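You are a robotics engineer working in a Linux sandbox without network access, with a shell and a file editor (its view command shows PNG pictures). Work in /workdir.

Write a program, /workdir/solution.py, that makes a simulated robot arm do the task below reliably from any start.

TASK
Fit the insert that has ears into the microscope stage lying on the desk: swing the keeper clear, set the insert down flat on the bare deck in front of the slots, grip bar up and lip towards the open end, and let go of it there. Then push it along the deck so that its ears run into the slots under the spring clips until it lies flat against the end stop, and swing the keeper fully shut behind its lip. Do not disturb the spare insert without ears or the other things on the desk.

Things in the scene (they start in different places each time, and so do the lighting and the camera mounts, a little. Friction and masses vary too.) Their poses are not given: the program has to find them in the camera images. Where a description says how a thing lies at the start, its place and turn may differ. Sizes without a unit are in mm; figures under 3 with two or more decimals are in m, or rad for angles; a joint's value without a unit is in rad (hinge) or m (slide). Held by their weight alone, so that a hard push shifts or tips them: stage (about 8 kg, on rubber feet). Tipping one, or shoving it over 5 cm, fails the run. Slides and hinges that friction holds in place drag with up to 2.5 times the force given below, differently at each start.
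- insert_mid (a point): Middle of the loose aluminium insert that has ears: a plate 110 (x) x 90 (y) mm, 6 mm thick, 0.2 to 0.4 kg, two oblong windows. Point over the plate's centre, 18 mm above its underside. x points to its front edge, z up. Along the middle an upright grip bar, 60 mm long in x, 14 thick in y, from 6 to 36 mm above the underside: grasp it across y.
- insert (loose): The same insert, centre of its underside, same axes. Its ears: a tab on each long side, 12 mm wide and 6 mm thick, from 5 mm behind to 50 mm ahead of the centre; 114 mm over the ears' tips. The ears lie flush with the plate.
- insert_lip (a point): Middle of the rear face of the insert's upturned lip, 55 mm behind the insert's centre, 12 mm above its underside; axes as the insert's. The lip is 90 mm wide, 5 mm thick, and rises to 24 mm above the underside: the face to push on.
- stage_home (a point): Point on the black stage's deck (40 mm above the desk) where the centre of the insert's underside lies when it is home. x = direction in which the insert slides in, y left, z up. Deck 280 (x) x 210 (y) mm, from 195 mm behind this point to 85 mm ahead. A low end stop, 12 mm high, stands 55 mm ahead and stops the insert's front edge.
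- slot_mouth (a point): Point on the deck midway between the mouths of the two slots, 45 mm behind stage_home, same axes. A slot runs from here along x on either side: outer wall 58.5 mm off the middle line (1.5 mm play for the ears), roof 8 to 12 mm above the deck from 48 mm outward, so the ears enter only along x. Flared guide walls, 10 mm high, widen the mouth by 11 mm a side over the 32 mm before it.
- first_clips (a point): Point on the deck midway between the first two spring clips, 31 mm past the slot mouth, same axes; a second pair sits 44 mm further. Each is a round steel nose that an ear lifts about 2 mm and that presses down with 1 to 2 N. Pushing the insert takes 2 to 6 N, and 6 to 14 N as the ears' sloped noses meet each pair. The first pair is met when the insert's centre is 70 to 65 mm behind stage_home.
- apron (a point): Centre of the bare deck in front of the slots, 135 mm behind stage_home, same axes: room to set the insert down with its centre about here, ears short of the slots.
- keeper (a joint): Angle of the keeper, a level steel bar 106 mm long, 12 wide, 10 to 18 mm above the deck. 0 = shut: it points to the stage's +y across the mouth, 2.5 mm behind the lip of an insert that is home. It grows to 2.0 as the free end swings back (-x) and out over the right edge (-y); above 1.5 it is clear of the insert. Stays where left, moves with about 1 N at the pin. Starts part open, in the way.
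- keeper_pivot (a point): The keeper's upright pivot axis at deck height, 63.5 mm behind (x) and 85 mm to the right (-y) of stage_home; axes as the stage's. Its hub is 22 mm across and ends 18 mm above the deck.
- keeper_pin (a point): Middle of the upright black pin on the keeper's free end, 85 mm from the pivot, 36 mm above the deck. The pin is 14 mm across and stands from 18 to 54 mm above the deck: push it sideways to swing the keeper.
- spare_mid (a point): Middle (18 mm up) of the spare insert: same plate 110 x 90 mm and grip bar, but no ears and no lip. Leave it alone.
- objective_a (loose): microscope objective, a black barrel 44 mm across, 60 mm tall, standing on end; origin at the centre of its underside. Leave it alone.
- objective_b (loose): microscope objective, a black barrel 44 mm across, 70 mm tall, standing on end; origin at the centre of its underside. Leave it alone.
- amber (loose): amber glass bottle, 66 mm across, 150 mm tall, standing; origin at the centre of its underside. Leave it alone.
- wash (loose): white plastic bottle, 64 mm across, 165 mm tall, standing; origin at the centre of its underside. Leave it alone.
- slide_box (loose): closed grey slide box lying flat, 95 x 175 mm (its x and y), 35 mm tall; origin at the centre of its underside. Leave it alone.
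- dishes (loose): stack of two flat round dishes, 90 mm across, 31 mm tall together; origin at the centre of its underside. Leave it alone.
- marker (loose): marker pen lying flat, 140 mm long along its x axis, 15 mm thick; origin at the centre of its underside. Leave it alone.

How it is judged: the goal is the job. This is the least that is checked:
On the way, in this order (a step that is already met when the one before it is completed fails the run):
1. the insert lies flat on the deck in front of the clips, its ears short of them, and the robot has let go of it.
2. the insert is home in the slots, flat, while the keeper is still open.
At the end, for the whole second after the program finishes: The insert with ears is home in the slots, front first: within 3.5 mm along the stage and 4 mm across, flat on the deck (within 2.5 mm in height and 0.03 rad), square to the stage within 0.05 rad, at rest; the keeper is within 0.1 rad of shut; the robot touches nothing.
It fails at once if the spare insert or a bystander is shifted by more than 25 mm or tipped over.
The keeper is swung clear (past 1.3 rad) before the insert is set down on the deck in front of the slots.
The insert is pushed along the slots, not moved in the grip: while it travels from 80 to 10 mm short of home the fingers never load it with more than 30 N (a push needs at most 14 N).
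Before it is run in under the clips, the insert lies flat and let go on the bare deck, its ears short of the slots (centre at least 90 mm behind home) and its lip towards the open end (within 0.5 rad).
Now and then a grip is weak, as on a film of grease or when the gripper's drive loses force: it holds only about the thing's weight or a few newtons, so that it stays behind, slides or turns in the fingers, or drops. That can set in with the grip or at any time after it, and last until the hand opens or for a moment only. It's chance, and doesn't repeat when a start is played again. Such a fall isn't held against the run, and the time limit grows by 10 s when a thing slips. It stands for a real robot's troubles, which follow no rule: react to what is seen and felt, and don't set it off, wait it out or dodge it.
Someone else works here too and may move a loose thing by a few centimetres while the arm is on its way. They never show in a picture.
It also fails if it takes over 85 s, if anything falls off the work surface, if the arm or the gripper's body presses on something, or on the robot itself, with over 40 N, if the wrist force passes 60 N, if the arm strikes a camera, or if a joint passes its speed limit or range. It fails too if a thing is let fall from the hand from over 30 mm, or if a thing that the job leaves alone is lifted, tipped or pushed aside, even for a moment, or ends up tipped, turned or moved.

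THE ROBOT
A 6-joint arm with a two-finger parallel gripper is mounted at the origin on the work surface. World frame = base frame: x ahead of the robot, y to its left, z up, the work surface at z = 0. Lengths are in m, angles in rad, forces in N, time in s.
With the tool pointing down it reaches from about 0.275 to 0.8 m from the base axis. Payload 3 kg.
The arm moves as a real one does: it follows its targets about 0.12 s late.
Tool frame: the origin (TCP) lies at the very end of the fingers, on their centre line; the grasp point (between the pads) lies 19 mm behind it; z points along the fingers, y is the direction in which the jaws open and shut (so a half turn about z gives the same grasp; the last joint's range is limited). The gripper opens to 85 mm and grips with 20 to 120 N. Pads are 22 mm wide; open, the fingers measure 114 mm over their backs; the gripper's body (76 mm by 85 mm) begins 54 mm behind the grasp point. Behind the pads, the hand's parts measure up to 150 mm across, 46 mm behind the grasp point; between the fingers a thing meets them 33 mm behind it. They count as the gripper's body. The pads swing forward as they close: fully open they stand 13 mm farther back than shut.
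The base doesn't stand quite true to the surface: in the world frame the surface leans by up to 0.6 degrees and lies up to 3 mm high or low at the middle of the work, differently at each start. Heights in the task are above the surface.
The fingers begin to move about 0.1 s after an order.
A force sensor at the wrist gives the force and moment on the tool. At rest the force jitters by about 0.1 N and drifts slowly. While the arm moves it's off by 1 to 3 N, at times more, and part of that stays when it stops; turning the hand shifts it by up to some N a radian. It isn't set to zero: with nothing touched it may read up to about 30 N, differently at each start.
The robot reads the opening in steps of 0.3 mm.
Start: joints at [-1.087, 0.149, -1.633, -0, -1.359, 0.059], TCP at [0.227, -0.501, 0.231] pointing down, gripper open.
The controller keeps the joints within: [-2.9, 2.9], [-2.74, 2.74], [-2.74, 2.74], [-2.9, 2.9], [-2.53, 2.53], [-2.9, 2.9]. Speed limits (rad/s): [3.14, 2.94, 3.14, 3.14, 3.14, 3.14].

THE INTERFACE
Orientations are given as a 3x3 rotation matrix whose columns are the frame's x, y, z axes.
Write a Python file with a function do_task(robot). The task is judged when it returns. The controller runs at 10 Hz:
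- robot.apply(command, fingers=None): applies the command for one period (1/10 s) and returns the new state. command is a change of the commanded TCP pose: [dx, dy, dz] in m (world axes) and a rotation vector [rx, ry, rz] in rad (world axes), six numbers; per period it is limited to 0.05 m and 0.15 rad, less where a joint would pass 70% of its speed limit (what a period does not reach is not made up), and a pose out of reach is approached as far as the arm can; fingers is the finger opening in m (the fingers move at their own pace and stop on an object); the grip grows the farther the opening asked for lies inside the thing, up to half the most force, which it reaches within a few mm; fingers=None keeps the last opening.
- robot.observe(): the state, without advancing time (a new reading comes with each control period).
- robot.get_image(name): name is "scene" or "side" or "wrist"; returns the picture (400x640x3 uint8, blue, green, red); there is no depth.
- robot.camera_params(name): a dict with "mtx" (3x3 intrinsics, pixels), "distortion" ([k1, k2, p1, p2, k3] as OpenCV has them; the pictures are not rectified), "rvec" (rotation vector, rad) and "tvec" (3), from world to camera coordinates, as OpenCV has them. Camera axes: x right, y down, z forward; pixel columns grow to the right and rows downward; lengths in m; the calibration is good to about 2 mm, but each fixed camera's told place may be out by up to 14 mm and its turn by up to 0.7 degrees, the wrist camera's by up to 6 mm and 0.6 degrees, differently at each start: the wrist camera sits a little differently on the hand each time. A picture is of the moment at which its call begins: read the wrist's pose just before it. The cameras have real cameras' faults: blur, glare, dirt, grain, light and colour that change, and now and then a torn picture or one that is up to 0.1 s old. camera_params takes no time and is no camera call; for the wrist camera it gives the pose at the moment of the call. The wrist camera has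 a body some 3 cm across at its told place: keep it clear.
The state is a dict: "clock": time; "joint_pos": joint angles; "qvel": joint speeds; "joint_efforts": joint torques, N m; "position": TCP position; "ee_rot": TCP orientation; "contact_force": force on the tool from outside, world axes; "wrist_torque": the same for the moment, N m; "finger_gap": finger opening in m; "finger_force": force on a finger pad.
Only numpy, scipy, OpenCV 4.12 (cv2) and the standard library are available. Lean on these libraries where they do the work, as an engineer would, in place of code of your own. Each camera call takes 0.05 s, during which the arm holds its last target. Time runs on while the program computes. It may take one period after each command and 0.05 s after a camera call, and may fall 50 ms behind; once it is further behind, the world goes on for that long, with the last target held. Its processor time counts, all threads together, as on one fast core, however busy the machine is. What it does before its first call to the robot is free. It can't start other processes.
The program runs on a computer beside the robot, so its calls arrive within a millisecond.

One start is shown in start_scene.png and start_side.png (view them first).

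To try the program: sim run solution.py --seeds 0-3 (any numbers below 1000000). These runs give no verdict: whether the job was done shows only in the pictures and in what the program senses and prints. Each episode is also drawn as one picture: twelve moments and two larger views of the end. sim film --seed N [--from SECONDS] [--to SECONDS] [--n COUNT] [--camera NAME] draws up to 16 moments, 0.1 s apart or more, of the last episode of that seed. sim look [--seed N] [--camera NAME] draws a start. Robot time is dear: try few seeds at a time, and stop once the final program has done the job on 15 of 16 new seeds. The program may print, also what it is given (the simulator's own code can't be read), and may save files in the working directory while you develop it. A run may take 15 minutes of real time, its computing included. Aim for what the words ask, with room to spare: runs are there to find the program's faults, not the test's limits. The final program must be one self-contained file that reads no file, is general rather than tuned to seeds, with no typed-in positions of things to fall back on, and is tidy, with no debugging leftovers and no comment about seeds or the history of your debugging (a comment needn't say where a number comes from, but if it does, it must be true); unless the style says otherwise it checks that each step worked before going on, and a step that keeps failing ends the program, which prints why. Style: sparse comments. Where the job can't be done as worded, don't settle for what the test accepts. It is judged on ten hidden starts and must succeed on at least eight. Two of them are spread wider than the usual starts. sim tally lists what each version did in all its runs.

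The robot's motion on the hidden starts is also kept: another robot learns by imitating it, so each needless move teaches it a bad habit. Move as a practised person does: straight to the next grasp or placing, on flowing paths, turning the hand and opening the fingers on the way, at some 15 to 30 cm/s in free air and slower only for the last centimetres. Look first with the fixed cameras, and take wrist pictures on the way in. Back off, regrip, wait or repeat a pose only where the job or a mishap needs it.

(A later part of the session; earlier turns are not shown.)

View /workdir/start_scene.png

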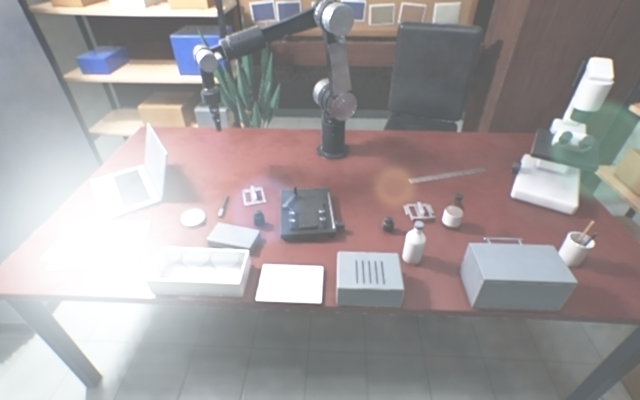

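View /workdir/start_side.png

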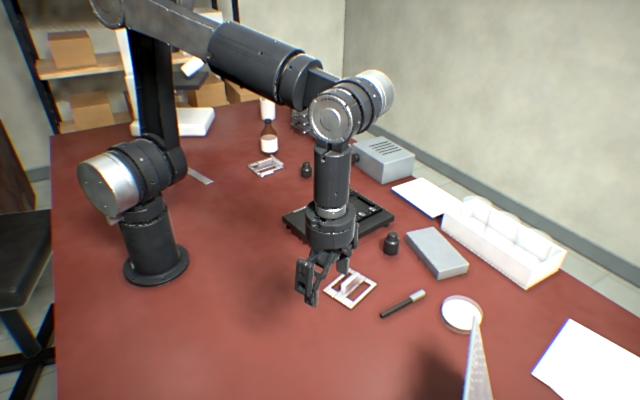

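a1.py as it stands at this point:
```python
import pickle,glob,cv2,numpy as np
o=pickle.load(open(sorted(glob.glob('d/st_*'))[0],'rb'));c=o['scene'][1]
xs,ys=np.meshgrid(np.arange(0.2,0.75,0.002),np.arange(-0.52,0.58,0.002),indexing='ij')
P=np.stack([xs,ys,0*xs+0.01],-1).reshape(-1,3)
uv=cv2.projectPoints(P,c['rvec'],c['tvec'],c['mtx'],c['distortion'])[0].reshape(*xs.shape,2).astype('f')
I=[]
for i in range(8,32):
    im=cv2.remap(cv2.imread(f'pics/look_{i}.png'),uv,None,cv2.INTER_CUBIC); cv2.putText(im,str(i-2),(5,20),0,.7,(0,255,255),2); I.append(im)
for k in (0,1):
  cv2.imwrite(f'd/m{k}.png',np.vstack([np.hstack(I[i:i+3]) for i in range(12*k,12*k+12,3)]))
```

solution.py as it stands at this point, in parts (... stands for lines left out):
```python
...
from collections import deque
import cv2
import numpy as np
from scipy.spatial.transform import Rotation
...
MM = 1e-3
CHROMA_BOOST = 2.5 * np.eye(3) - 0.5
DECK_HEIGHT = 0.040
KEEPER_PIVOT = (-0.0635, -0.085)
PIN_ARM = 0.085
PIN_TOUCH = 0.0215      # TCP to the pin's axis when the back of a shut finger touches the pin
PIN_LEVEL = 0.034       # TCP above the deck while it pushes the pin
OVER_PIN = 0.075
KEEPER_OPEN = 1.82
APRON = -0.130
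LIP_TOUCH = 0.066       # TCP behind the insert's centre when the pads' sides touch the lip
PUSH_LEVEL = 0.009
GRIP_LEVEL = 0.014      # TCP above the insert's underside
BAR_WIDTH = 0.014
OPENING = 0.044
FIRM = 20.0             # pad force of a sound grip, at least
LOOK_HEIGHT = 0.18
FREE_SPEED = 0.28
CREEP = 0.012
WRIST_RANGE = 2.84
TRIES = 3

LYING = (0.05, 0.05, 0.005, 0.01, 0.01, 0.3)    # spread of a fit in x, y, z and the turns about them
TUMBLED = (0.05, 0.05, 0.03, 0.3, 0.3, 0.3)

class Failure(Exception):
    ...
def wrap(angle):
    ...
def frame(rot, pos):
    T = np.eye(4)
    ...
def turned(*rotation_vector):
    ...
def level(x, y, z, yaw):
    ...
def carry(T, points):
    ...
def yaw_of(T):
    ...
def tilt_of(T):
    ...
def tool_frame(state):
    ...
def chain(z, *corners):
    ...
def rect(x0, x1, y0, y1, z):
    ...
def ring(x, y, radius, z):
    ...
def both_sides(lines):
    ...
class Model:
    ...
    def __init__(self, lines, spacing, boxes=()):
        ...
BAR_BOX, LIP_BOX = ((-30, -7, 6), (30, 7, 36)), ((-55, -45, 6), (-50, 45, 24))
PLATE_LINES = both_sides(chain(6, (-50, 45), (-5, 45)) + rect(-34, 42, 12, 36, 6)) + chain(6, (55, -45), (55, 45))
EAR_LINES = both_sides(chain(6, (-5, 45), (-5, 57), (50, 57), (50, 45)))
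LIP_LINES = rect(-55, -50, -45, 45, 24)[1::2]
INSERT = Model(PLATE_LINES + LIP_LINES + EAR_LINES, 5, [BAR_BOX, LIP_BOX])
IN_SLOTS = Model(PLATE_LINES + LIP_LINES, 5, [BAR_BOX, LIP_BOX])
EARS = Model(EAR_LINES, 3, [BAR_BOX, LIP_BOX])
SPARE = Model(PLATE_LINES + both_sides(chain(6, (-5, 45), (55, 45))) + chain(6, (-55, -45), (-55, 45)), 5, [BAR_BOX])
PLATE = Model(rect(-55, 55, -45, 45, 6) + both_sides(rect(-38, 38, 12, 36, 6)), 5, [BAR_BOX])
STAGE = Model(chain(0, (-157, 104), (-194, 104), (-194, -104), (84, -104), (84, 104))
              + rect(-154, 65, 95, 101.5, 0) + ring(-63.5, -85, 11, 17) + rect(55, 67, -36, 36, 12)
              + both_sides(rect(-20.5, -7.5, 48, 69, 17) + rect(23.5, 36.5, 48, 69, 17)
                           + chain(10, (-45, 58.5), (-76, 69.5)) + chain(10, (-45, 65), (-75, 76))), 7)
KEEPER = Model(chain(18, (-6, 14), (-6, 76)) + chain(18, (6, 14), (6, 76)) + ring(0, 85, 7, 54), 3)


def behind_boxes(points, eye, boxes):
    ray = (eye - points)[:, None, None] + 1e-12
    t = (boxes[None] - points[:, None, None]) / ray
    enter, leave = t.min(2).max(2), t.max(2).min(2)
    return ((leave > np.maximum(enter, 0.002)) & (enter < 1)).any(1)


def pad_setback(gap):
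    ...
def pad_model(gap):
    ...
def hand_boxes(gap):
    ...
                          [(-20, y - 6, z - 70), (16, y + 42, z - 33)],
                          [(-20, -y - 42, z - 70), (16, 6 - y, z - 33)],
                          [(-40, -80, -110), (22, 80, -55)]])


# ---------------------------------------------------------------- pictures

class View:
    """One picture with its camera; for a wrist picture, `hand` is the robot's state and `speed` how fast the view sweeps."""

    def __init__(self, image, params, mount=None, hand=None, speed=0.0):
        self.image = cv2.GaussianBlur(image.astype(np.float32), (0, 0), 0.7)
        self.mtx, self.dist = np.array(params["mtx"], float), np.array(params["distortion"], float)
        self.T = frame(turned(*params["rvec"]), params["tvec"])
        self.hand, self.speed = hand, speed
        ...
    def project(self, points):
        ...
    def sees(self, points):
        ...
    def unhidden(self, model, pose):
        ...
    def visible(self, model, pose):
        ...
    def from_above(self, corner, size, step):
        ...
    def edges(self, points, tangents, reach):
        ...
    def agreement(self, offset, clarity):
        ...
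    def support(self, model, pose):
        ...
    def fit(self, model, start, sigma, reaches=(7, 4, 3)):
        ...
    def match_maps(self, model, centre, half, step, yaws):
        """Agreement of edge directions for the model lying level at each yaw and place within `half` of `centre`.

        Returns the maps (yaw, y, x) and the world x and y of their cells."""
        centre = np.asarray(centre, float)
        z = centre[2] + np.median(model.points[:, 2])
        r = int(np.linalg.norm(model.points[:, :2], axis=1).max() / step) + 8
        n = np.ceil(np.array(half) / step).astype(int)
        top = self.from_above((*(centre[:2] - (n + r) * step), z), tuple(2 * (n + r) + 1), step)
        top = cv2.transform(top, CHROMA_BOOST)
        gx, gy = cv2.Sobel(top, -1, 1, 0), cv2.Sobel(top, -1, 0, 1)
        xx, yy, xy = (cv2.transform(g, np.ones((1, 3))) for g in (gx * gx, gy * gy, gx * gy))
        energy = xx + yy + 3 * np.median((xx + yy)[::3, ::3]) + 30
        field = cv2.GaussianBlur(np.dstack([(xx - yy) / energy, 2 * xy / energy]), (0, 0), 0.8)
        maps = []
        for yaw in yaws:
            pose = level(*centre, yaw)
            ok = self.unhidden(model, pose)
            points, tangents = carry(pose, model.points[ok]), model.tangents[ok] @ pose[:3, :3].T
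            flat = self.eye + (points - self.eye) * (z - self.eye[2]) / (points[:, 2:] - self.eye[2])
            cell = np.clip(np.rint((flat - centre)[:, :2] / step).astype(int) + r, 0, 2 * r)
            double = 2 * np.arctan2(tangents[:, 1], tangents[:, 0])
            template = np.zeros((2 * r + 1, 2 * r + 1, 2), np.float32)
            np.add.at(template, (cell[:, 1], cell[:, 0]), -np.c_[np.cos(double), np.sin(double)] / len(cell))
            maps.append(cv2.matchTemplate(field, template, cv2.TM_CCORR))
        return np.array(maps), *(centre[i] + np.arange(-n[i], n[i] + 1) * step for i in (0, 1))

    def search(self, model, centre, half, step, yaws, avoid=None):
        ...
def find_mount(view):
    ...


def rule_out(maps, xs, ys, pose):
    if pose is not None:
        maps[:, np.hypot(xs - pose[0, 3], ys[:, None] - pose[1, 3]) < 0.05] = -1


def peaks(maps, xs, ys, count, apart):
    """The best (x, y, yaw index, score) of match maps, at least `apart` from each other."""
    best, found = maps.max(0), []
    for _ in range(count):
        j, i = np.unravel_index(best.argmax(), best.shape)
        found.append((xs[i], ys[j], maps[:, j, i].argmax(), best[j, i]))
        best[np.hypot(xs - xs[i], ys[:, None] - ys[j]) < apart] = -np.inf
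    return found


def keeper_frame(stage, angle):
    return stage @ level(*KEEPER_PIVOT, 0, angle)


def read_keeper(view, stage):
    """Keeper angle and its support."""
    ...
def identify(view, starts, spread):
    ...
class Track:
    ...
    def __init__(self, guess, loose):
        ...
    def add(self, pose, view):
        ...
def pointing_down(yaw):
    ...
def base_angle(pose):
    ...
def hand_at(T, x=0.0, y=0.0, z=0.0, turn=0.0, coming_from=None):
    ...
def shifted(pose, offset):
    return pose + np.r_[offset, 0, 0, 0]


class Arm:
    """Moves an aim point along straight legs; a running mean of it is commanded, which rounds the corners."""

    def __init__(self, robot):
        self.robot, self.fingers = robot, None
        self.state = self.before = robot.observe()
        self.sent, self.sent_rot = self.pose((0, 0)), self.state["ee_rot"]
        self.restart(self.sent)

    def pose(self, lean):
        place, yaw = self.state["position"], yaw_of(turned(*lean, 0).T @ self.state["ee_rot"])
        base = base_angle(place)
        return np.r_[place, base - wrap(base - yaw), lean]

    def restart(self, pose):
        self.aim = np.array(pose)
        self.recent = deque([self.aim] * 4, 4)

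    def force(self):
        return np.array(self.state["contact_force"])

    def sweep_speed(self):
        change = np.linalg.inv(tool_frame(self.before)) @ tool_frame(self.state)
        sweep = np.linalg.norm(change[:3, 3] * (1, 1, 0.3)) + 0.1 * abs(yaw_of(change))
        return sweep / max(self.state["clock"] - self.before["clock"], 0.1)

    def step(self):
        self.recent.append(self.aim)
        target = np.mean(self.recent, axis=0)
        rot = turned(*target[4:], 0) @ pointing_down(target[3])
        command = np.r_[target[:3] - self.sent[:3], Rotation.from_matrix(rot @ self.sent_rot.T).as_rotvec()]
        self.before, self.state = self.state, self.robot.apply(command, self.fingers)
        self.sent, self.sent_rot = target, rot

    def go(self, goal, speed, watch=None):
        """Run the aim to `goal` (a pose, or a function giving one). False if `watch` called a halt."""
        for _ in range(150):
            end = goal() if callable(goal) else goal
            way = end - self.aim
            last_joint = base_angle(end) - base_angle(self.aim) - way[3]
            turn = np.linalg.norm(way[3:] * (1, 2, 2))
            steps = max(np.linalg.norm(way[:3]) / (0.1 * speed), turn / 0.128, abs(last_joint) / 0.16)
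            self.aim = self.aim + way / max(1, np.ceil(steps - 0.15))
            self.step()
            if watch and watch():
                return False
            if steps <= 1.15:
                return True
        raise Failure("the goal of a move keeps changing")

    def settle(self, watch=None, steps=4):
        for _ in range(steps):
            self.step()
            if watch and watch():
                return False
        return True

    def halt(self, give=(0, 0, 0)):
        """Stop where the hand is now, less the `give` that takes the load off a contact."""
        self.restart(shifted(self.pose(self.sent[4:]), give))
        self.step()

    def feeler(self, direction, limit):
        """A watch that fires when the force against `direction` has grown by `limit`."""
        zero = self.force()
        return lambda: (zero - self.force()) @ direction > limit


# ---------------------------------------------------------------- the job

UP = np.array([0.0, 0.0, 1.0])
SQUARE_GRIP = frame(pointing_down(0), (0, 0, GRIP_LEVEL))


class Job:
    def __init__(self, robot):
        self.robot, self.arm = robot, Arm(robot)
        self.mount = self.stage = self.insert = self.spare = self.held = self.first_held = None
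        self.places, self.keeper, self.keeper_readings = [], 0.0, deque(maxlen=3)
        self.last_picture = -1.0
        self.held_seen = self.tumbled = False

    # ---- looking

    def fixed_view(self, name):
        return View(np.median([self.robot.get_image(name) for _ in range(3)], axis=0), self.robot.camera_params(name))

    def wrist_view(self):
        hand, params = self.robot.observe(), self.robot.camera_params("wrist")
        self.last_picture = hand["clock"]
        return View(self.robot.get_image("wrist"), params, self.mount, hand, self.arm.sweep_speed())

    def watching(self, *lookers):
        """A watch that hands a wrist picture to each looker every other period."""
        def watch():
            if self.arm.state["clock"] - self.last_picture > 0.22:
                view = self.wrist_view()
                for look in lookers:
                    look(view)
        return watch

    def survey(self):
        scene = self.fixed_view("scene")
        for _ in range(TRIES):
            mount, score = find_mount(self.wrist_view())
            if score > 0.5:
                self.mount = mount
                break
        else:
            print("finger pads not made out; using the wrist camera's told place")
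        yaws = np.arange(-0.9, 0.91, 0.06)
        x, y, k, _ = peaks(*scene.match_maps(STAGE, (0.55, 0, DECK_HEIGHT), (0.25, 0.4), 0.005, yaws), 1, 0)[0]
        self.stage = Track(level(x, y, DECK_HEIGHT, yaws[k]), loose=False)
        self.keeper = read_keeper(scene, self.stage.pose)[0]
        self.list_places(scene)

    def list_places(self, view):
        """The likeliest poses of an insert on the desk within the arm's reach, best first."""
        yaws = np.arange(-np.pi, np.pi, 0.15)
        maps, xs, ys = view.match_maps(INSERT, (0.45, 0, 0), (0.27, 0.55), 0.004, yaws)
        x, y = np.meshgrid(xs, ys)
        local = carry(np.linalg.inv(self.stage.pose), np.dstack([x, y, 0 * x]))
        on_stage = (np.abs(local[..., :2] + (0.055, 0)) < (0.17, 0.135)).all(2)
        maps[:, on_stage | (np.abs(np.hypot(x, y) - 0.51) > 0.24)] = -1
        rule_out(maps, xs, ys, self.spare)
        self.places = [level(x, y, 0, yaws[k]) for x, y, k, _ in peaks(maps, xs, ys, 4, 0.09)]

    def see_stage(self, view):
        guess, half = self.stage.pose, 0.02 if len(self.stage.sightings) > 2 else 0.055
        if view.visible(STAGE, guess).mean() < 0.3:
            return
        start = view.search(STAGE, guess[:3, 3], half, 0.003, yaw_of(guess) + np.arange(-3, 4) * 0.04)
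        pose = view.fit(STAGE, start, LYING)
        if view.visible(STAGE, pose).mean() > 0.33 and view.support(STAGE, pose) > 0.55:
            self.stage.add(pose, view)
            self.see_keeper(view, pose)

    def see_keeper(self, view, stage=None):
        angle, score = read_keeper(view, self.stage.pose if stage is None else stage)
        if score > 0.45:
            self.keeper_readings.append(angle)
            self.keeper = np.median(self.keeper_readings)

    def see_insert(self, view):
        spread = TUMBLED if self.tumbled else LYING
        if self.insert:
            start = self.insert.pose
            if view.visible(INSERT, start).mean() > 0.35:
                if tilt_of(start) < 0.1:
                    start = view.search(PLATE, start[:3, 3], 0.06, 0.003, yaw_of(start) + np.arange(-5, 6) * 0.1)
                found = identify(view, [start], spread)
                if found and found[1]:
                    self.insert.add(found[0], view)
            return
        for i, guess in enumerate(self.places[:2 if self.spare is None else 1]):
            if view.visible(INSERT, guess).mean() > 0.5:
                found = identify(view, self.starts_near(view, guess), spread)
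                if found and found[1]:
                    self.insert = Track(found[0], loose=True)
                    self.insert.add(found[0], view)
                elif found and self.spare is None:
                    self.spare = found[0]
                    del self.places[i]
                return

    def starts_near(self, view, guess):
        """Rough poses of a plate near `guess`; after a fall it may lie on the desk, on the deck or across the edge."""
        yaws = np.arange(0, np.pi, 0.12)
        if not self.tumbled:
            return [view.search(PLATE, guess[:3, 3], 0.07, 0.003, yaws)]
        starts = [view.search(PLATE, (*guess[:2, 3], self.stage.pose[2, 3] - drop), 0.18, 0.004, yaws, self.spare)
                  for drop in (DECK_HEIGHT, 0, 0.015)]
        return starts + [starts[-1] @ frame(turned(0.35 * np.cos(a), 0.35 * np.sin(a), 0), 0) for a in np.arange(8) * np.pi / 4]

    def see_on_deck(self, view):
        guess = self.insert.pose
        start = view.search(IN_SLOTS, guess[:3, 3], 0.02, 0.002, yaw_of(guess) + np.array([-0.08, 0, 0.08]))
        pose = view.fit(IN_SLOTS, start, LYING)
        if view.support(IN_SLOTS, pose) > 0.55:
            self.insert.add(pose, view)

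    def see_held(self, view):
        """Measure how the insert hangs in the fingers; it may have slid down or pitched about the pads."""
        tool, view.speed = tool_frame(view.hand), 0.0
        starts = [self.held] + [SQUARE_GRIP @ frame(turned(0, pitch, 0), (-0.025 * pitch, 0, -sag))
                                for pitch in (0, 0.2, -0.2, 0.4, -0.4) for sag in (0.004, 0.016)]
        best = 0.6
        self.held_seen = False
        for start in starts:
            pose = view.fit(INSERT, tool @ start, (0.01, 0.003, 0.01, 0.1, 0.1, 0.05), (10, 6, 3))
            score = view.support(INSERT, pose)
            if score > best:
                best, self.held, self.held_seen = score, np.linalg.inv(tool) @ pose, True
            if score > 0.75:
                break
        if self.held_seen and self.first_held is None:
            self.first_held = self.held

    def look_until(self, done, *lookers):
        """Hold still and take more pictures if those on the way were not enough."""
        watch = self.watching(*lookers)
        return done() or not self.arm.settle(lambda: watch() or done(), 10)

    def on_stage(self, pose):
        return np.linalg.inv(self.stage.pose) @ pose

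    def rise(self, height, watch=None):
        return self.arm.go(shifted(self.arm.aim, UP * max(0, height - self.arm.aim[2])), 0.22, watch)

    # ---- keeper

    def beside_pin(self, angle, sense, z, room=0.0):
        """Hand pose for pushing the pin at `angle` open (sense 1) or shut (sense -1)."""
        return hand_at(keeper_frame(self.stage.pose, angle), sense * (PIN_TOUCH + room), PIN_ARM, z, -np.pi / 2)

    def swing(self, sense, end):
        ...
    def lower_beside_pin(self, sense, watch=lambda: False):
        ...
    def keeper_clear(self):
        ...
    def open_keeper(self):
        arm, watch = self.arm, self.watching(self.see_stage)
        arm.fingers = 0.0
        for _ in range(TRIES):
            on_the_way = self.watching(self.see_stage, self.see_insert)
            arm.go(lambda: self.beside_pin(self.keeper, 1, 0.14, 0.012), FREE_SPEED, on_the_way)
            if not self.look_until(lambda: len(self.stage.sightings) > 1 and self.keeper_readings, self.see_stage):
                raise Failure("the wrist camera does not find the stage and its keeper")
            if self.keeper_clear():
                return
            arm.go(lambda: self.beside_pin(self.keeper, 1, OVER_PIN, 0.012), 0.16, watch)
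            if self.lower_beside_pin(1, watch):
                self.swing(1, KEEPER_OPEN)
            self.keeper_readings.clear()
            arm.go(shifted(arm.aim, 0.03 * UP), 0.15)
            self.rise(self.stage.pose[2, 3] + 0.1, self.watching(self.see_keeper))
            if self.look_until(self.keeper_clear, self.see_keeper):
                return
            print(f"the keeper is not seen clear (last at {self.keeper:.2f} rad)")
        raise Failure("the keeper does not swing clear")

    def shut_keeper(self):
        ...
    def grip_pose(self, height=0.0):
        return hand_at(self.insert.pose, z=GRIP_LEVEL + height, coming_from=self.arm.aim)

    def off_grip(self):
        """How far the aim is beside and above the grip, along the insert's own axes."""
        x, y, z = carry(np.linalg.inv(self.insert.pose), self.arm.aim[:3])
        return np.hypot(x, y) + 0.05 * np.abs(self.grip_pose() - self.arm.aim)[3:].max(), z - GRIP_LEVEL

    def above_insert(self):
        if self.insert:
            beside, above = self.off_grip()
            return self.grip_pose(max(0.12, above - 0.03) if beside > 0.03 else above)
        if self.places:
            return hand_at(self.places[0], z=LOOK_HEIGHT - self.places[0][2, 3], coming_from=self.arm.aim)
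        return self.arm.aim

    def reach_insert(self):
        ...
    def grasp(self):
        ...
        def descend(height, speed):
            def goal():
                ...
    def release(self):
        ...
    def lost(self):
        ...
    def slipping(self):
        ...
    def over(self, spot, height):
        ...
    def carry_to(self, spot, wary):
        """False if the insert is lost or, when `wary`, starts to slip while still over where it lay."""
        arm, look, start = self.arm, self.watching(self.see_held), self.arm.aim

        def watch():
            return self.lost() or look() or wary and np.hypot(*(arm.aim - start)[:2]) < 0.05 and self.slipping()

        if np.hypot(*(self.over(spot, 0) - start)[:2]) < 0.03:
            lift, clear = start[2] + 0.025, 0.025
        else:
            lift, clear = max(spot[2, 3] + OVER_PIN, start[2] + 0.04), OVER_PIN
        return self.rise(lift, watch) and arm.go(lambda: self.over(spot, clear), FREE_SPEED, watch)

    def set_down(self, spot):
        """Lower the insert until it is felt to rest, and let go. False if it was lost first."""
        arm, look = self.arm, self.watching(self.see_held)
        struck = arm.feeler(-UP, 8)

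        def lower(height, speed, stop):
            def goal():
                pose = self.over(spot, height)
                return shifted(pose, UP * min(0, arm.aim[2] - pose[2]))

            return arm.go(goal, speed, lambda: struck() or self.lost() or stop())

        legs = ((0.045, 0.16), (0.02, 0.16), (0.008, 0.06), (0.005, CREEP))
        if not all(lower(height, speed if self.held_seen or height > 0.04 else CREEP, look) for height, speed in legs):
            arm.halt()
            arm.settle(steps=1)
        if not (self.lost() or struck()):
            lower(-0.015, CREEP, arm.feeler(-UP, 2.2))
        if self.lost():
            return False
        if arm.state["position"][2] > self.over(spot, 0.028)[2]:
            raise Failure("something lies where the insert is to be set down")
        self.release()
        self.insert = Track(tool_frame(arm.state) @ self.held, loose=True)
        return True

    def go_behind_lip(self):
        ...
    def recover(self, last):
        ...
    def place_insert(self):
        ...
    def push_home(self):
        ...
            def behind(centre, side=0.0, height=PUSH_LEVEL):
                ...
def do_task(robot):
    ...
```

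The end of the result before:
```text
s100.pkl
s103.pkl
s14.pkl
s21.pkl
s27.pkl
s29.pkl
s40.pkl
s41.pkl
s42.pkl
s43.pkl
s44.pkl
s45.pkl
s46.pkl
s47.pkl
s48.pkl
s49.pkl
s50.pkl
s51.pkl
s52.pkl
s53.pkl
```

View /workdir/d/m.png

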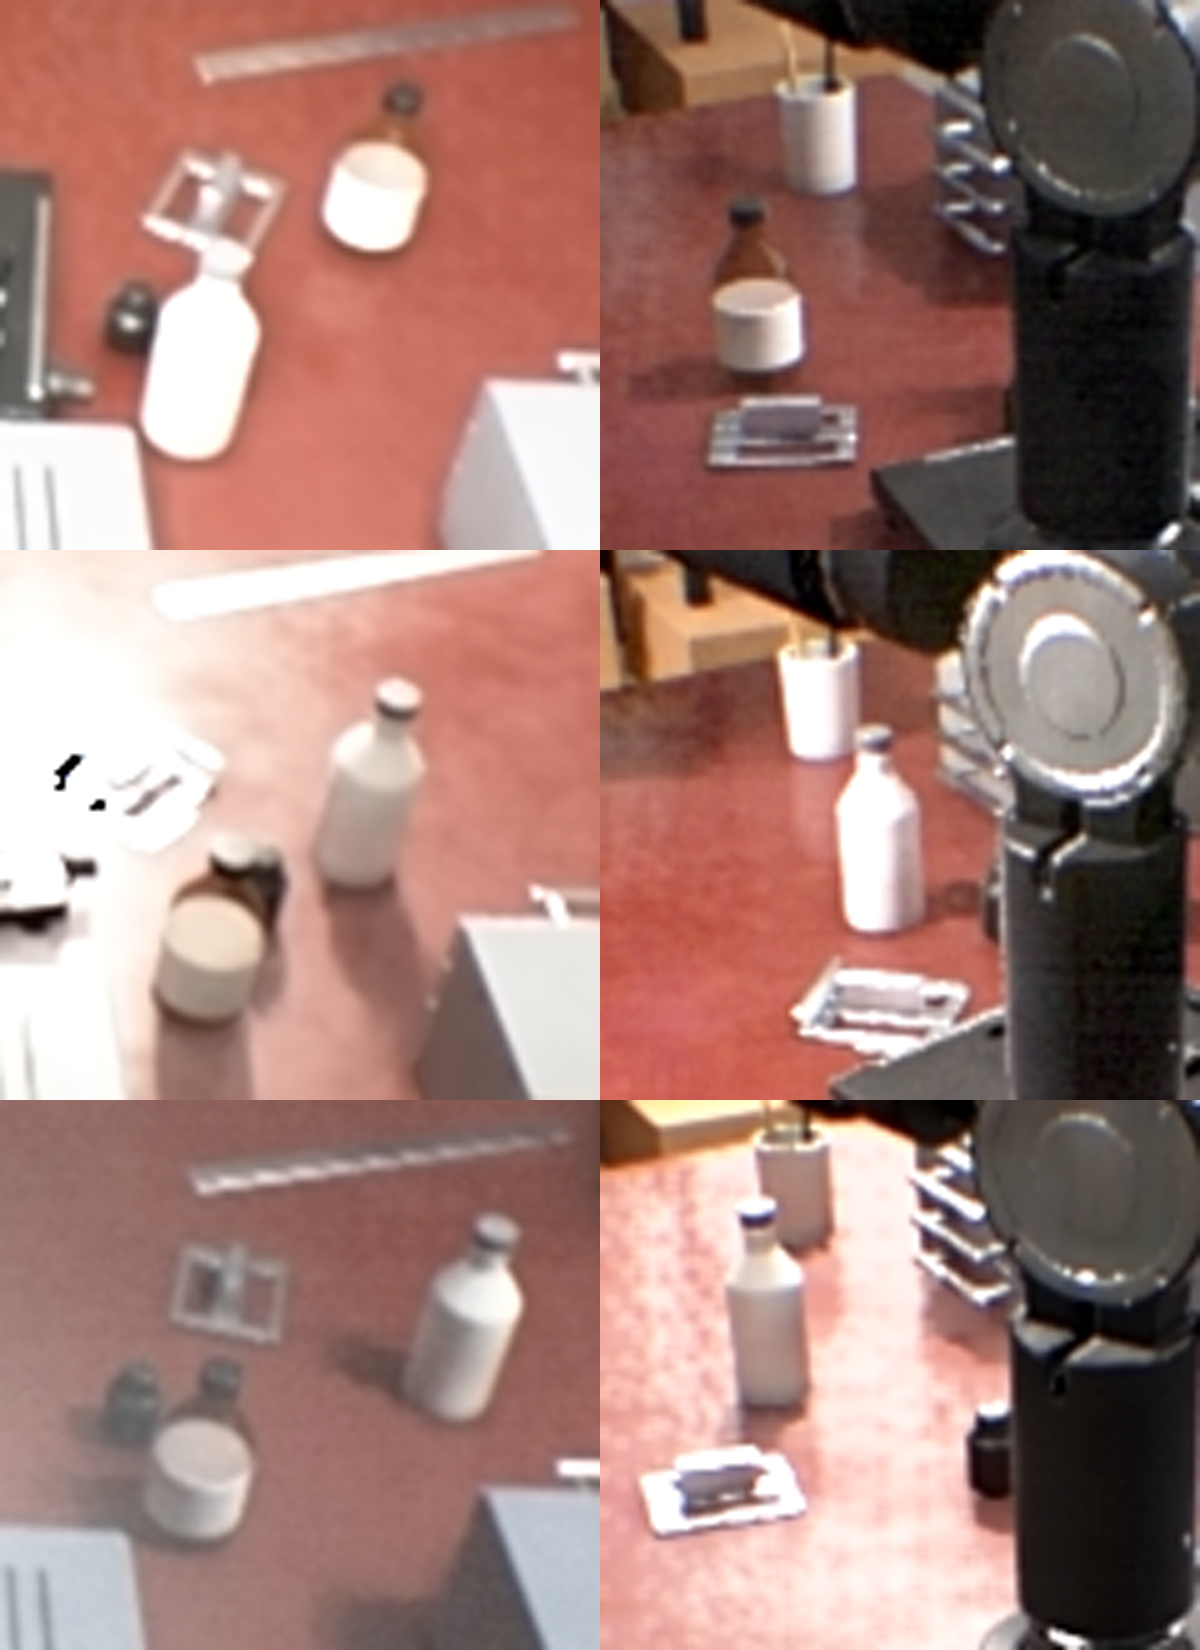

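```bash
cd /workdir; cp solution.py v2.py; python3 - <<'E'
s=open('solution.py').read()
def rep(a,b,n=1):
    global s
    assert s.count(a)==n,(a,s.count(a))
    s=s.replace(a,b)
def span(a,b,new):
    global s
    i=s.index(a);j=s.index(b,i); s=s[:i]+new+s[j:]
span("        top = self.from_above((*(centre","        maps = []",'''        field = edge_directions(self.from_above((*(centre[:2] - (n + r) * step), z), tuple(2 * (n + r) + 1), step))
''')
rep('''class View:
''','''def edge_directions(image):
    """Per pixel, the doubled angle of the colour gradient as a vector that is near 1 long at a clear edge."""
    image = cv2.transform(image, CHROMA_BOOST)
    gx, gy = cv2.Sobel(image, -1, 1, 0), cv2.Sobel(image, -1, 0, 1)
    xx, yy, xy = (cv2.transform(g, np.ones((1, 3))) for g in (gx * gx, gy * gy, gx * gy))
    energy = xx + yy + 3 * np.median((xx + yy)[::3, ::3]) + 30
    return cv2.GaussianBlur(np.dstack([(xx - yy) / energy, 2 * xy / energy]), (0, 0), 0.8)


class View:
''')
rep('''def behind_boxes(''','''def bottle(radius, height, extra=()):
    """Outline of a bottle seen from -x and above."""
    side = [(0, radius, 5), (0, radius, 0.66 * height), (0, 13, 0.86 * height), (0, 14, height)]
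    return Model(both_sides(list(zip(side, side[1:]))) + ring(0, 0, radius, 5)[3:9] + ring(0, 0, 14, height)[::2] + list(extra), 14)


BOTTLES = bottle(32, 165), bottle(33, 150, ring(0, 0, 33, 70)[1::2])


def behind_boxes(''')
rep('''def keeper_frame(''','''def find_stage(view):
    """Best match for the stage within reach, open end towards the robot; desk colour on its deck counts against it."""
    yaws, step = np.arange(-0.9, 0.91, 0.06), 0.005
    maps, xs, ys = view.match_maps(STAGE, (0.55, 0, DECK_HEIGHT), (0.25, 0.4), step, yaws)
    top = view.from_above((xs[0] - 0.155, ys[0] - 0.1, DECK_HEIGHT), (len(xs) + 40, len(ys) + 40), step)
    chroma = top / (top.mean(2, keepdims=True) + 10)
    chroma -= chroma.mean(2, keepdims=True)
    desk = np.median(chroma, axis=(0, 1))
    like_desk = np.clip(chroma @ desk / (desk @ desk + 1e-6), 0, 1)
    x, y, k, _ = peaks(maps - 0.4 * cv2.blur(like_desk, (41, 33))[20:-20, 20:-20], xs, ys, 1, 0)[0]
    return level(x, y, DECK_HEIGHT, yaws[k])


def find_bottles(view):
    """Places of the two bottles, or None unless both stand out."""
    xs, ys = np.arange(0.2, 0.85, 0.008), np.arange(-0.6, 0.65, 0.005)
    middles = np.dstack(np.meshgrid(xs, ys, 0.08)).reshape(-1, 3)
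    uv, jac = view.project(middles)
    away = (middles - view.eye) * (1, 1, 0)
    away /= np.linalg.norm(away, axis=1, keepdims=True)
    jac = (jac @ np.dstack([away, np.cross(UP, away), np.broadcast_to(UP, away.shape)])).astype(np.float32)
    field, maps = edge_directions(view.image), []
    for model in BOTTLES:
        u, v = (uv[:, i:i + 1] + jac[:, i] @ (model.points - 0.08 * UP).T for i in (0, 1))
        du, dv = (jac[:, i] @ model.tangents.T.astype(np.float32) for i in (0, 1))
        found = cv2.remap(field, u.astype(np.float32), v.astype(np.float32), cv2.INTER_LINEAR)
        match = ((dv * dv - du * du) * found[..., 0] - 2 * du * dv * found[..., 1]) / (du * du + dv * dv)
        maps.append(match.mean(1).reshape(len(ys), len(xs)))
    first, second, third = peaks(np.array(maps), xs, ys, 3, 0.1)
    DBG[:] = first, second, third
    return np.array([first[:2], second[:2]]) if second[3] > max(0.4, third[3] + 0.05) else None

DBG=[]
def keeper_frame(''')
rep("UP = np.array([0.0, 0.0, 1.0])\n","")
rep("MM = 1e-3\n","MM = 1e-3\nUP = np.array([0.0, 0.0, 1.0])\n")
open('solution.py','w').write(s)
E
cat > b1.py <<'E'
import pickle,glob,time,re
from solution import *
D=[]
for f in sorted(glob.glob('d/st/s*')):
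    o=pickle.load(open(f,'rb')); D.append((f[6:-4],View(np.mean(o['scene'][0],0),o['scene'][1])))
c=o['scene'][1]
for i in list(range(1,7))+list(range(8,32))+list(range(35,71)): D.append((f'L{i}',View(cv2.imread(f'pics/look_{i}.png'),c)))
I=[]
for n,v in D:
    t=time.time(); S=find_stage(v); t1=time.time(); B=find_bottles(v); t2=time.time()
    print(n,[round(float(p[3]),2) for p in DBG],[int(p[2]) for p in DBG],B is not None,round(t1-t,2),round(t2-t1,2))
    im=v.image.astype('u1')
    for u in v.project(carry(S,STAGE.points))[0][::2]: im[int(u[1]),int(u[0])]=(0,255,0)
    for k,p in enumerate(DBG):
        a,b=v.project(np.array([[p[0],p[1],0],[p[0],p[1],.16]]))[0].astype(int); cv2.line(im,tuple(a.tolist()),tuple(b.tolist()),(255,0,0) if k<2 else (0,255,255),2 if k<2 else 1)
    im=im[165:275,240:490].copy(); cv2.putText(im,n+('' if B is not None else ' X'),(2,12),0,.45,(0,255,255),1); I.append(im)
while len(I)%7: I.append(I[0]*0)
cv2.imwrite('d/m.png',np.vstack([np.hstack(I[i:i+7]) for i in range(0,len(I),7)]))
E
python3 b1.py | column -c 200
```

View /workdir/d/m.png

```text
bash: column: command not found
Exception ignored on flushing sys.stdout:
BrokenPipeError: [Errno 32] Broken pipe
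```

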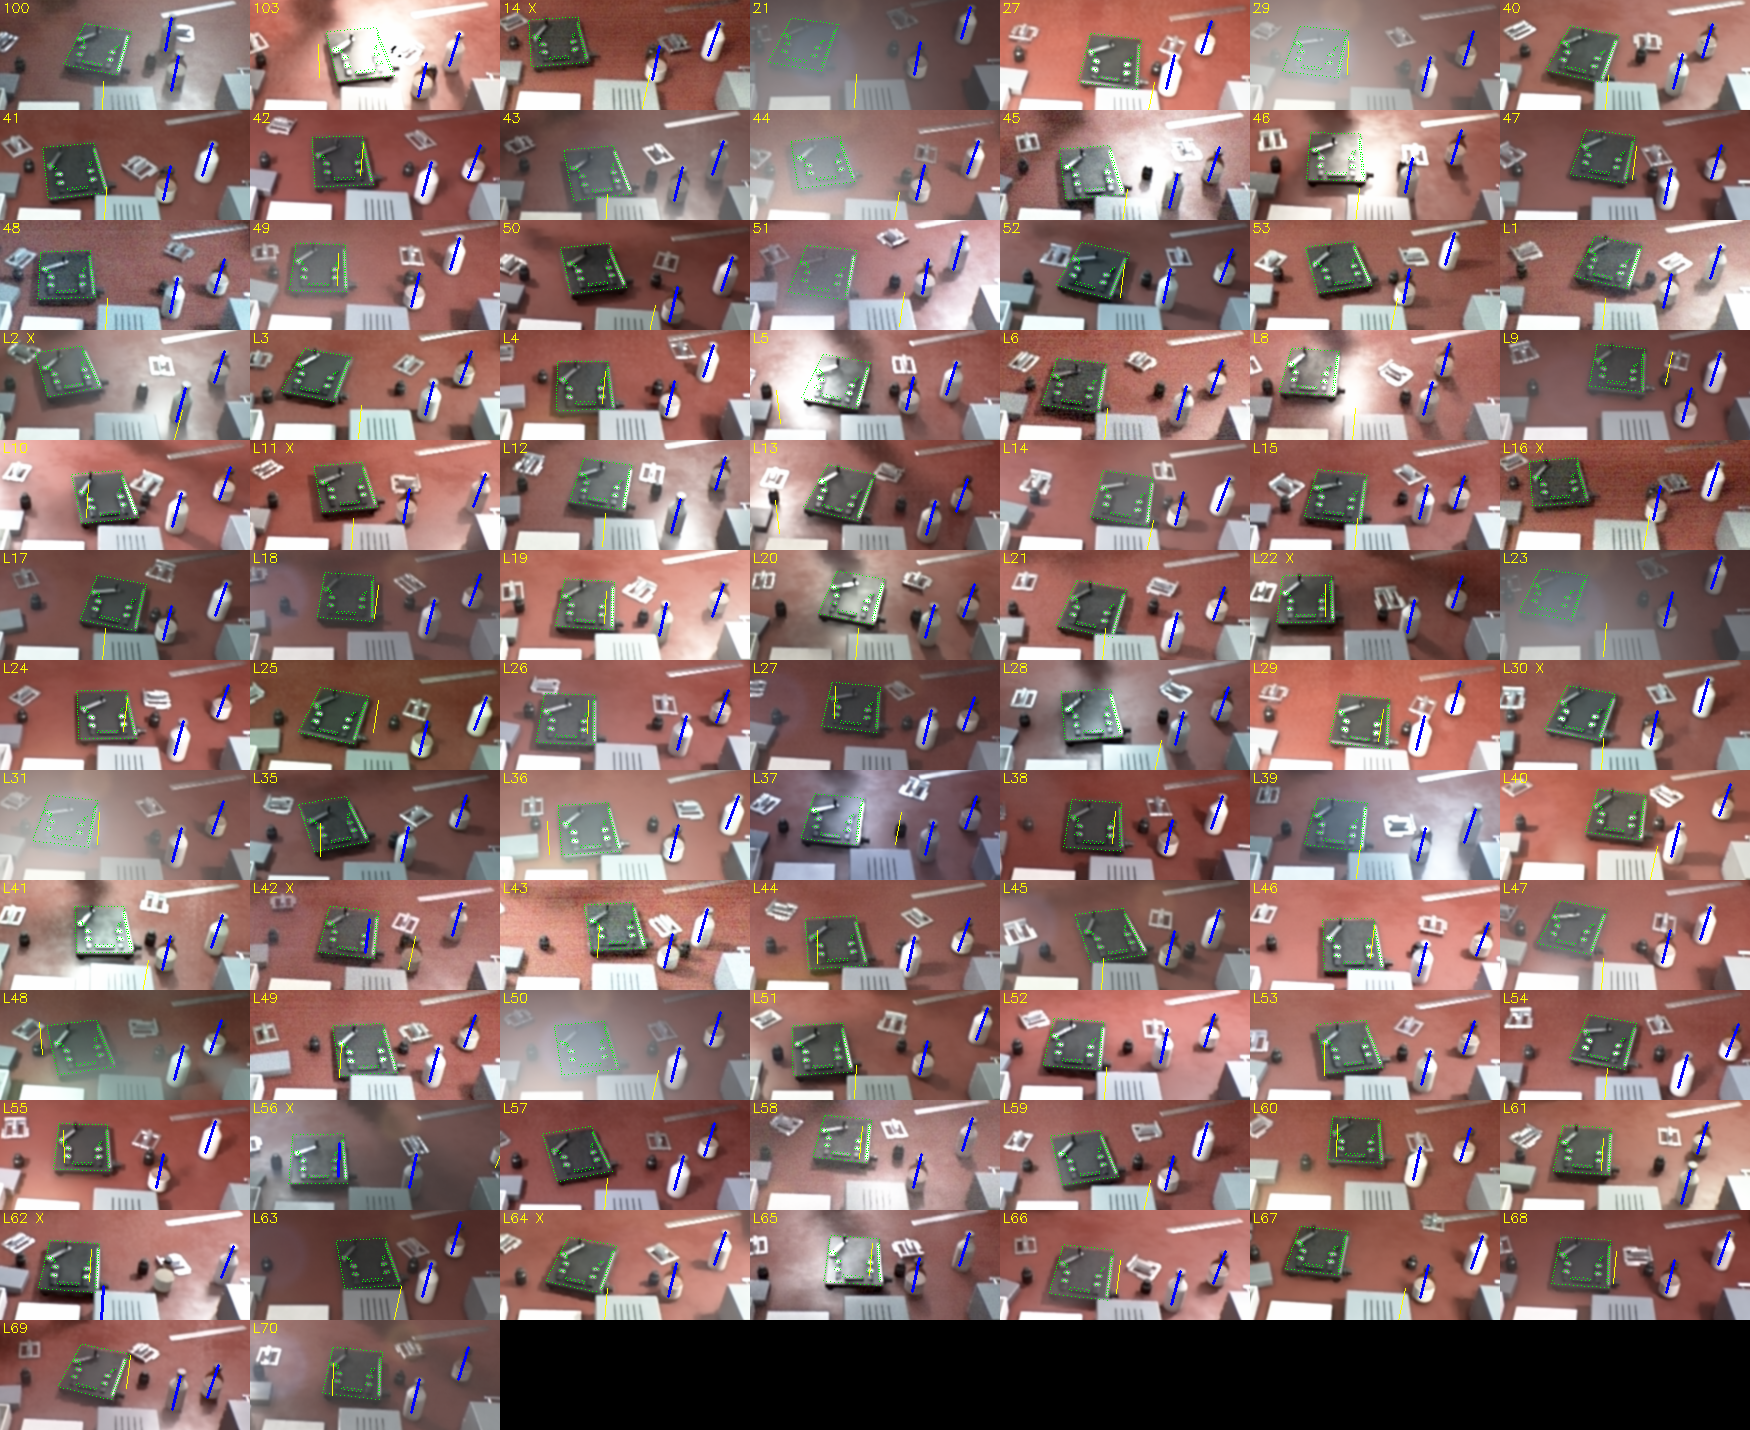

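```bash
cd /workdir; python3 - <<'E'
s=open('solution.py').read()
def rep(a,b,n=1):
    global s
    assert s.count(a)==n,(a,s.count(a))
    s=s.replace(a,b)
def span(a,b,new):
    global s
    i=s.index(a);j=s.index(b,i); s=s[:i]+new+s[j:]
rep("    DBG[:] = first, second, third\n","")
rep("\nDBG=[]\n",'''

def find_plates(views, stage, spare):
    """The likeliest poses of an insert on the desk within reach, best first; two cameras agreeing count extra."""
    yaws, found = np.arange(-np.pi, np.pi, 0.15), []
    for view in views:
        maps, xs, ys = view.match_maps(INSERT, (0.45, 0, 0), (0.27, 0.55), 0.004, yaws)
        maps[:, under_stage(stage, xs, ys) | (np.abs(np.hypot(xs, ys[:, None]) - 0.51) > 0.24)] = -1
        rule_out(maps, xs, ys, spare)
        found += peaks(maps, xs, ys, 4, 0.09)
    merged = []
    for x, y, k, score in sorted(found, key=lambda peak: -peak[3]):
        same = [entry for entry in merged if np.hypot(*(entry[1][:2, 3] - (x, y))) < 0.06]
        if same:
            same[0][0] += max(0, score - 0.3)
        else:
            merged.append([score, level(x, y, 0, yaws[k])])
    return [pose for _, pose in sorted(merged, key=lambda entry: -entry[0])[:4]]


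''')
rep("def peaks(",'''def under_stage(stage, xs, ys):
    local = carry(np.linalg.inv(stage), np.dstack(np.meshgrid(xs, ys, 0.0)))
    return (np.abs(local[..., :2] + (0.055, 0)) < (0.165, 0.13)).all(2)


def peaks(''')
rep("def find_bottles(view):","def find_bottles(view, stage):")
rep("peaks(np.array(maps), xs, ys, 3, 0.1)","peaks(np.where(under_stage(stage, xs, ys), -1, maps), xs, ys, 3, 0.1)")
rep("View(np.median([self.robot.get_image(name) for _ in range(3)], axis=0)","View(np.mean([self.robot.get_image(name) for _ in range(2)], axis=0)")
rep('''        scene = self.fixed_view("scene")
''','''        scene, side = self.fixed_view("scene"), self.fixed_view("side")
''')
span("        yaws = np.arange(-0.9, 0.91, 0.06)\n        x, y, k","    def see_stage",'''        self.guess_stage(scene)
        self.bottles = find_bottles(scene, self.stage.pose)
        self.places = find_plates((scene, side), self.stage.pose, None)

    def guess_stage(self, view):
        self.stage = Track(find_stage(view), loose=False)
        self.keeper = read_keeper(view, self.stage.pose)[0]

''')
rep("self.mount = self.stage = self.insert = self.spare = self.held = self.first_held = None","self.mount = self.stage = self.bottles = self.insert = self.spare = self.held = self.first_held = None")
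rep('''                raise Failure("the wrist camera does not find the stage and its keeper")
''','''                print("the wrist camera does not find the stage and its keeper")
                self.guess_stage(self.fixed_view("side" if attempt == 0 else "scene"))
                self.rise(OVER_BOTTLES)
                continue
''')
rep('''        for _ in range(TRIES):
            on_the_way''','''        for attempt in range(TRIES):
            on_the_way''')
rep('raise Failure("the keeper does not swing clear")','raise Failure("the keeper could not be swung clear")')
rep('''    # ---- keeper
''','''    def headroom(self, goal):
        """Height to keep on the straight way to `goal`: over the bottles, unless they are known to stand well aside."""
        start, way = self.arm.aim[:2], goal[:2] - self.arm.aim[:2]
        length = np.linalg.norm(way)
        if length < 0.06:
            return 0.0
        if self.bottles is None:
            return OVER_BOTTLES
        along, aside = np.array([way, (-way[1], way[0])]) / length @ (self.bottles - start).T
        return OVER_BOTTLES * ((np.abs(along - length / 2) < length / 2 + 0.04) & (np.abs(aside) < 0.16)).any()

    # ---- keeper
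''')
rep("LOOK_HEIGHT = 0.18\n","LOOK_HEIGHT = 0.18\nOVER_BOTTLES = 0.19\n")
span("    def above_insert","    def grasp",'''    def above_insert(self, floor=0.0):
        if self.insert:
            beside, above = self.off_grip()
            if beside < 0.03:
                return self.grip_pose(above)
            return self.grip_pose(max(0.12, above - 0.03, floor - self.grip_pose()[2]))
        if self.places:
            return hand_at(self.places[0], z=max(LOOK_HEIGHT, floor) - self.places[0][2, 3], coming_from=self.arm.aim)
        return self.arm.aim

    def reach_insert(self):
        """Bring the hand over the insert with ears, trying the likely places in turn."""
        arm, watch, looked_again = self.arm, self.watching(self.see_insert), False
        arm.fingers = OPENING
        while True:
            floor = self.headroom(self.above_insert())
            if floor > arm.aim[2] + 0.02:
                arm.go(shifted(arm.aim, (floor - 0.015 - arm.aim[2]) * UP), FREE_SPEED, watch)
            arm.go(lambda: self.above_insert(floor), FREE_SPEED, watch)
            if self.insert and self.off_grip()[0] < 0.04:
                return
            count = len(self.places)
            if not self.look_until(lambda: self.insert or len(self.places) < count, self.see_insert):
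                del self.places[:1]
            if not (self.insert or self.places):
                if looked_again:
                    raise Failure("the insert with ears is not to be found lying grip bar up")
                looked_again = True
                self.places = find_plates((self.fixed_view("scene"), self.fixed_view("side")), self.stage.pose, self.spare)

''')
rep('''            lift, clear = max(spot[2, 3] + OVER_PIN, start[2] + 0.04), OVER_PIN
''','''            floor = self.headroom(spot[:3, 3])
            lift = max(spot[2, 3] + OVER_PIN, start[2] + 0.04, floor + GRIP_LEVEL)
            clear = max(OVER_PIN, floor - spot[2, 3])
''')
rep("legs = ((0.045, 0.16), (0.02","legs = ((0.045, 0.2), (0.02")
open('solution.py','w').write(s)
E
cat > b2.py <<'E'
import pickle,glob,time,re
from solution import *
I=[]
for f in sorted(glob.glob('d/st/s*')):
    o=pickle.load(open(f,'rb')); v,w=(View(np.mean(o[n][0],0),o[n][1]) for n in('scene','side'))
    t=time.time(); M,sc=find_mount(View(o['wrist'][0][0],o['wrist'][1],None,o['s']));S=find_stage(v); B=find_bottles(v,S); P=find_plates((v,w),S,None)
    told=View(o['wrist'][0][0],o['wrist'][1]).T@tool_frame(o['s'])
    print(f,round(sc,2),((np.linalg.inv(M)-np.linalg.inv(told))[:3,3]*1e3).round(1),B is not None,round(time.time()-t,2),[(p[:2,3].round(2).tolist(),round(float(yaw_of(p)),2)) for p in P[:2]],[(p[:2,3].round(2).tolist(),round(float(yaw_of(p)),2)) for p in find_plates((v,),S,None)[:2]])
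    im=cv2.resize(v.image.astype('u1'),None,fx=1.5,fy=1.5)
    for k,p in enumerate(P[:2]):
        a,b=(v.project(carry(p,[[0,0,0.01],[.1,0,.01]]))[0]*1.5).astype(int); cv2.arrowedLine(im,tuple(a.tolist()),tuple(b.tolist()),(255,0,0) if k<1 else (0,255,0),1)
    im=im[255:390,290:720].copy(); cv2.putText(im,f[6:-4],(2,12),0,.45,(0,255,255),1); I.append(im)
cv2.imwrite('d/m.png',np.vstack([np.hstack(I[i:i+4]) for i in range(0,len(I),4)]))
E
python3 b2.py
```

View /workdir/d/m.png

```text
d/st/s100.pkl 0.77 [4.  0.8 3.3] True 0.62 [([0.44, -0.36], -0.44), ([0.37, 0.39], 1.36)] [([0.45, -0.34], -0.44), ([0.36, 0.44], 1.21)]
d/st/s103.pkl 0.74 [ 2.8 -2.3  2.5] True 0.63 [([0.51, -0.34], 0.61), ([0.51, 0.33], -0.74)] [([0.51, -0.34], 0.61), ([0.57, -0.44], -1.04)]
d/st/s14.pkl 0.7 [ 2.7 -1.3  4.2] False 0.6 [([0.38, -0.34], -0.74), ([0.49, 0.34], -2.84)] [([0.4, -0.32], -0.89), ([0.51, 0.36], -2.84)]
d/st/s21.pkl 0.75 [-1.7 -0.   4.1] True 0.63 [([0.36, 0.3], 0.46), ([0.43, -0.33], 0.16)] [([0.36, 0.3], 0.46), ([0.56, 0.32], 1.51)]
d/st/s27.pkl 0.81 [ 0.1 -3.5  1.2] True 0.66 [([0.41, -0.3], 3.01), ([0.47, 0.36], -0.44)] [([0.47, 0.36], -0.44), ([0.46, -0.28], 1.51)]
d/st/s29.pkl 0.75 [ 3.4 -0.5  5.9] True 0.64 [([0.41, 0.23], -2.84), ([0.43, -0.34], -2.09)] [([0.43, -0.34], -2.09), ([0.45, 0.24], 0.46)]
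d/st/s40.pkl 0.77 [ 1.5  4.1 -1.4] True 0.63 [([0.44, -0.28], -0.74), ([0.51, 0.26], 3.01)] [([0.44, -0.28], -0.74), ([0.49, 0.26], -3.14)]
d/st/s41.pkl 0.74 [-3.2  0.2  6.9] True 0.67 [([0.44, -0.29], 0.61), ([0.56, 0.22], -0.89)] [([0.44, -0.29], 0.61), ([0.56, 0.22], -0.89)]
d/st/s42.pkl 0.75 [0.9 2.4 3.4] True 0.62 [([0.41, 0.34], 0.46), ([0.35, -0.26], 1.36)] [([0.41, 0.34], 0.46), ([0.35, -0.26], 1.36)]
d/st/s43.pkl 0.77 [-4.   0.3  3.5] True 0.62 [([0.47, 0.31], 0.46), ([0.43, -0.3], -2.54)] [([0.47, 0.31], 0.46), ([0.42, -0.27], -2.54)]
d/st/s44.pkl 0.74 [0.7 4.  6.7] True 0.63 [([0.51, -0.36], 1.21), ([0.46, 0.36], -0.29)] [([0.46, 0.36], -0.29), ([0.53, -0.35], 1.21)]
d/st/s45.pkl 0.75 [3.3 0.6 1.4] True 0.58 [([0.41, -0.26], 0.31), ([0.43, 0.43], 0.16)] [([0.41, -0.26], 0.31), ([0.67, -0.34], -1.79)]
d/st/s46.pkl 0.76 [-3.4  0.6  2.8] True 0.57 [([0.44, -0.29], 0.31), ([0.47, 0.31], -3.14)] [([0.44, -0.29], 0.31), ([0.49, 0.3], 0.01)]
d/st/s47.pkl 0.79 [-1.7  1.  -0.8] True 0.6 [([0.51, 0.28], 0.31), ([0.52, -0.32], 0.91)] [([0.51, 0.28], 0.31), ([0.52, -0.32], 0.91)]
d/st/s48.pkl 0.75 [-4.6  3.8  0.8] True 0.56 [([0.46, -0.29], -0.44), ([0.37, 0.39], 2.56)] [([0.47, -0.32], -0.59), ([0.39, 0.36], 2.56)]
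d/st/s49.pkl 0.76 [-2.3 -2.   3.6] True 0.59 [([0.42, 0.3], 0.01), ([0.46, -0.32], 0.16)] [([0.42, 0.3], 0.01), ([0.46, -0.32], 0.16)]
d/st/s50.pkl 0.69 [ 0.2 -2.4  3.5] True 0.61 [([0.43, 0.32], -0.29), ([0.49, -0.34], 2.71)] [([0.43, 0.32], -0.29), ([0.5, -0.34], -0.44)]
d/st/s51.pkl 0.77 [-1.1  2.  -2.3] True 0.6 [([0.34, 0.24], -2.54), ([0.44, -0.27], 0.61)] [([0.44, -0.27], 0.61), ([0.35, 0.22], 0.76)]
d/st/s52.pkl 0.67 [ 4.5  0.8 -1.4] True 0.55 [([0.44, 0.38], 0.01), ([0.47, -0.14], -0.29)] [([0.47, -0.14], -0.29), ([0.44, 0.38], 0.01)]
d/st/s53.pkl 0.79 [-0.9  1.1 -0.1] True 0.58 [([0.49, -0.27], 2.56), ([0.44, 0.35], 1.66)] [([0.44, 0.35], 1.66), ([0.49, -0.26], -0.59)]
```

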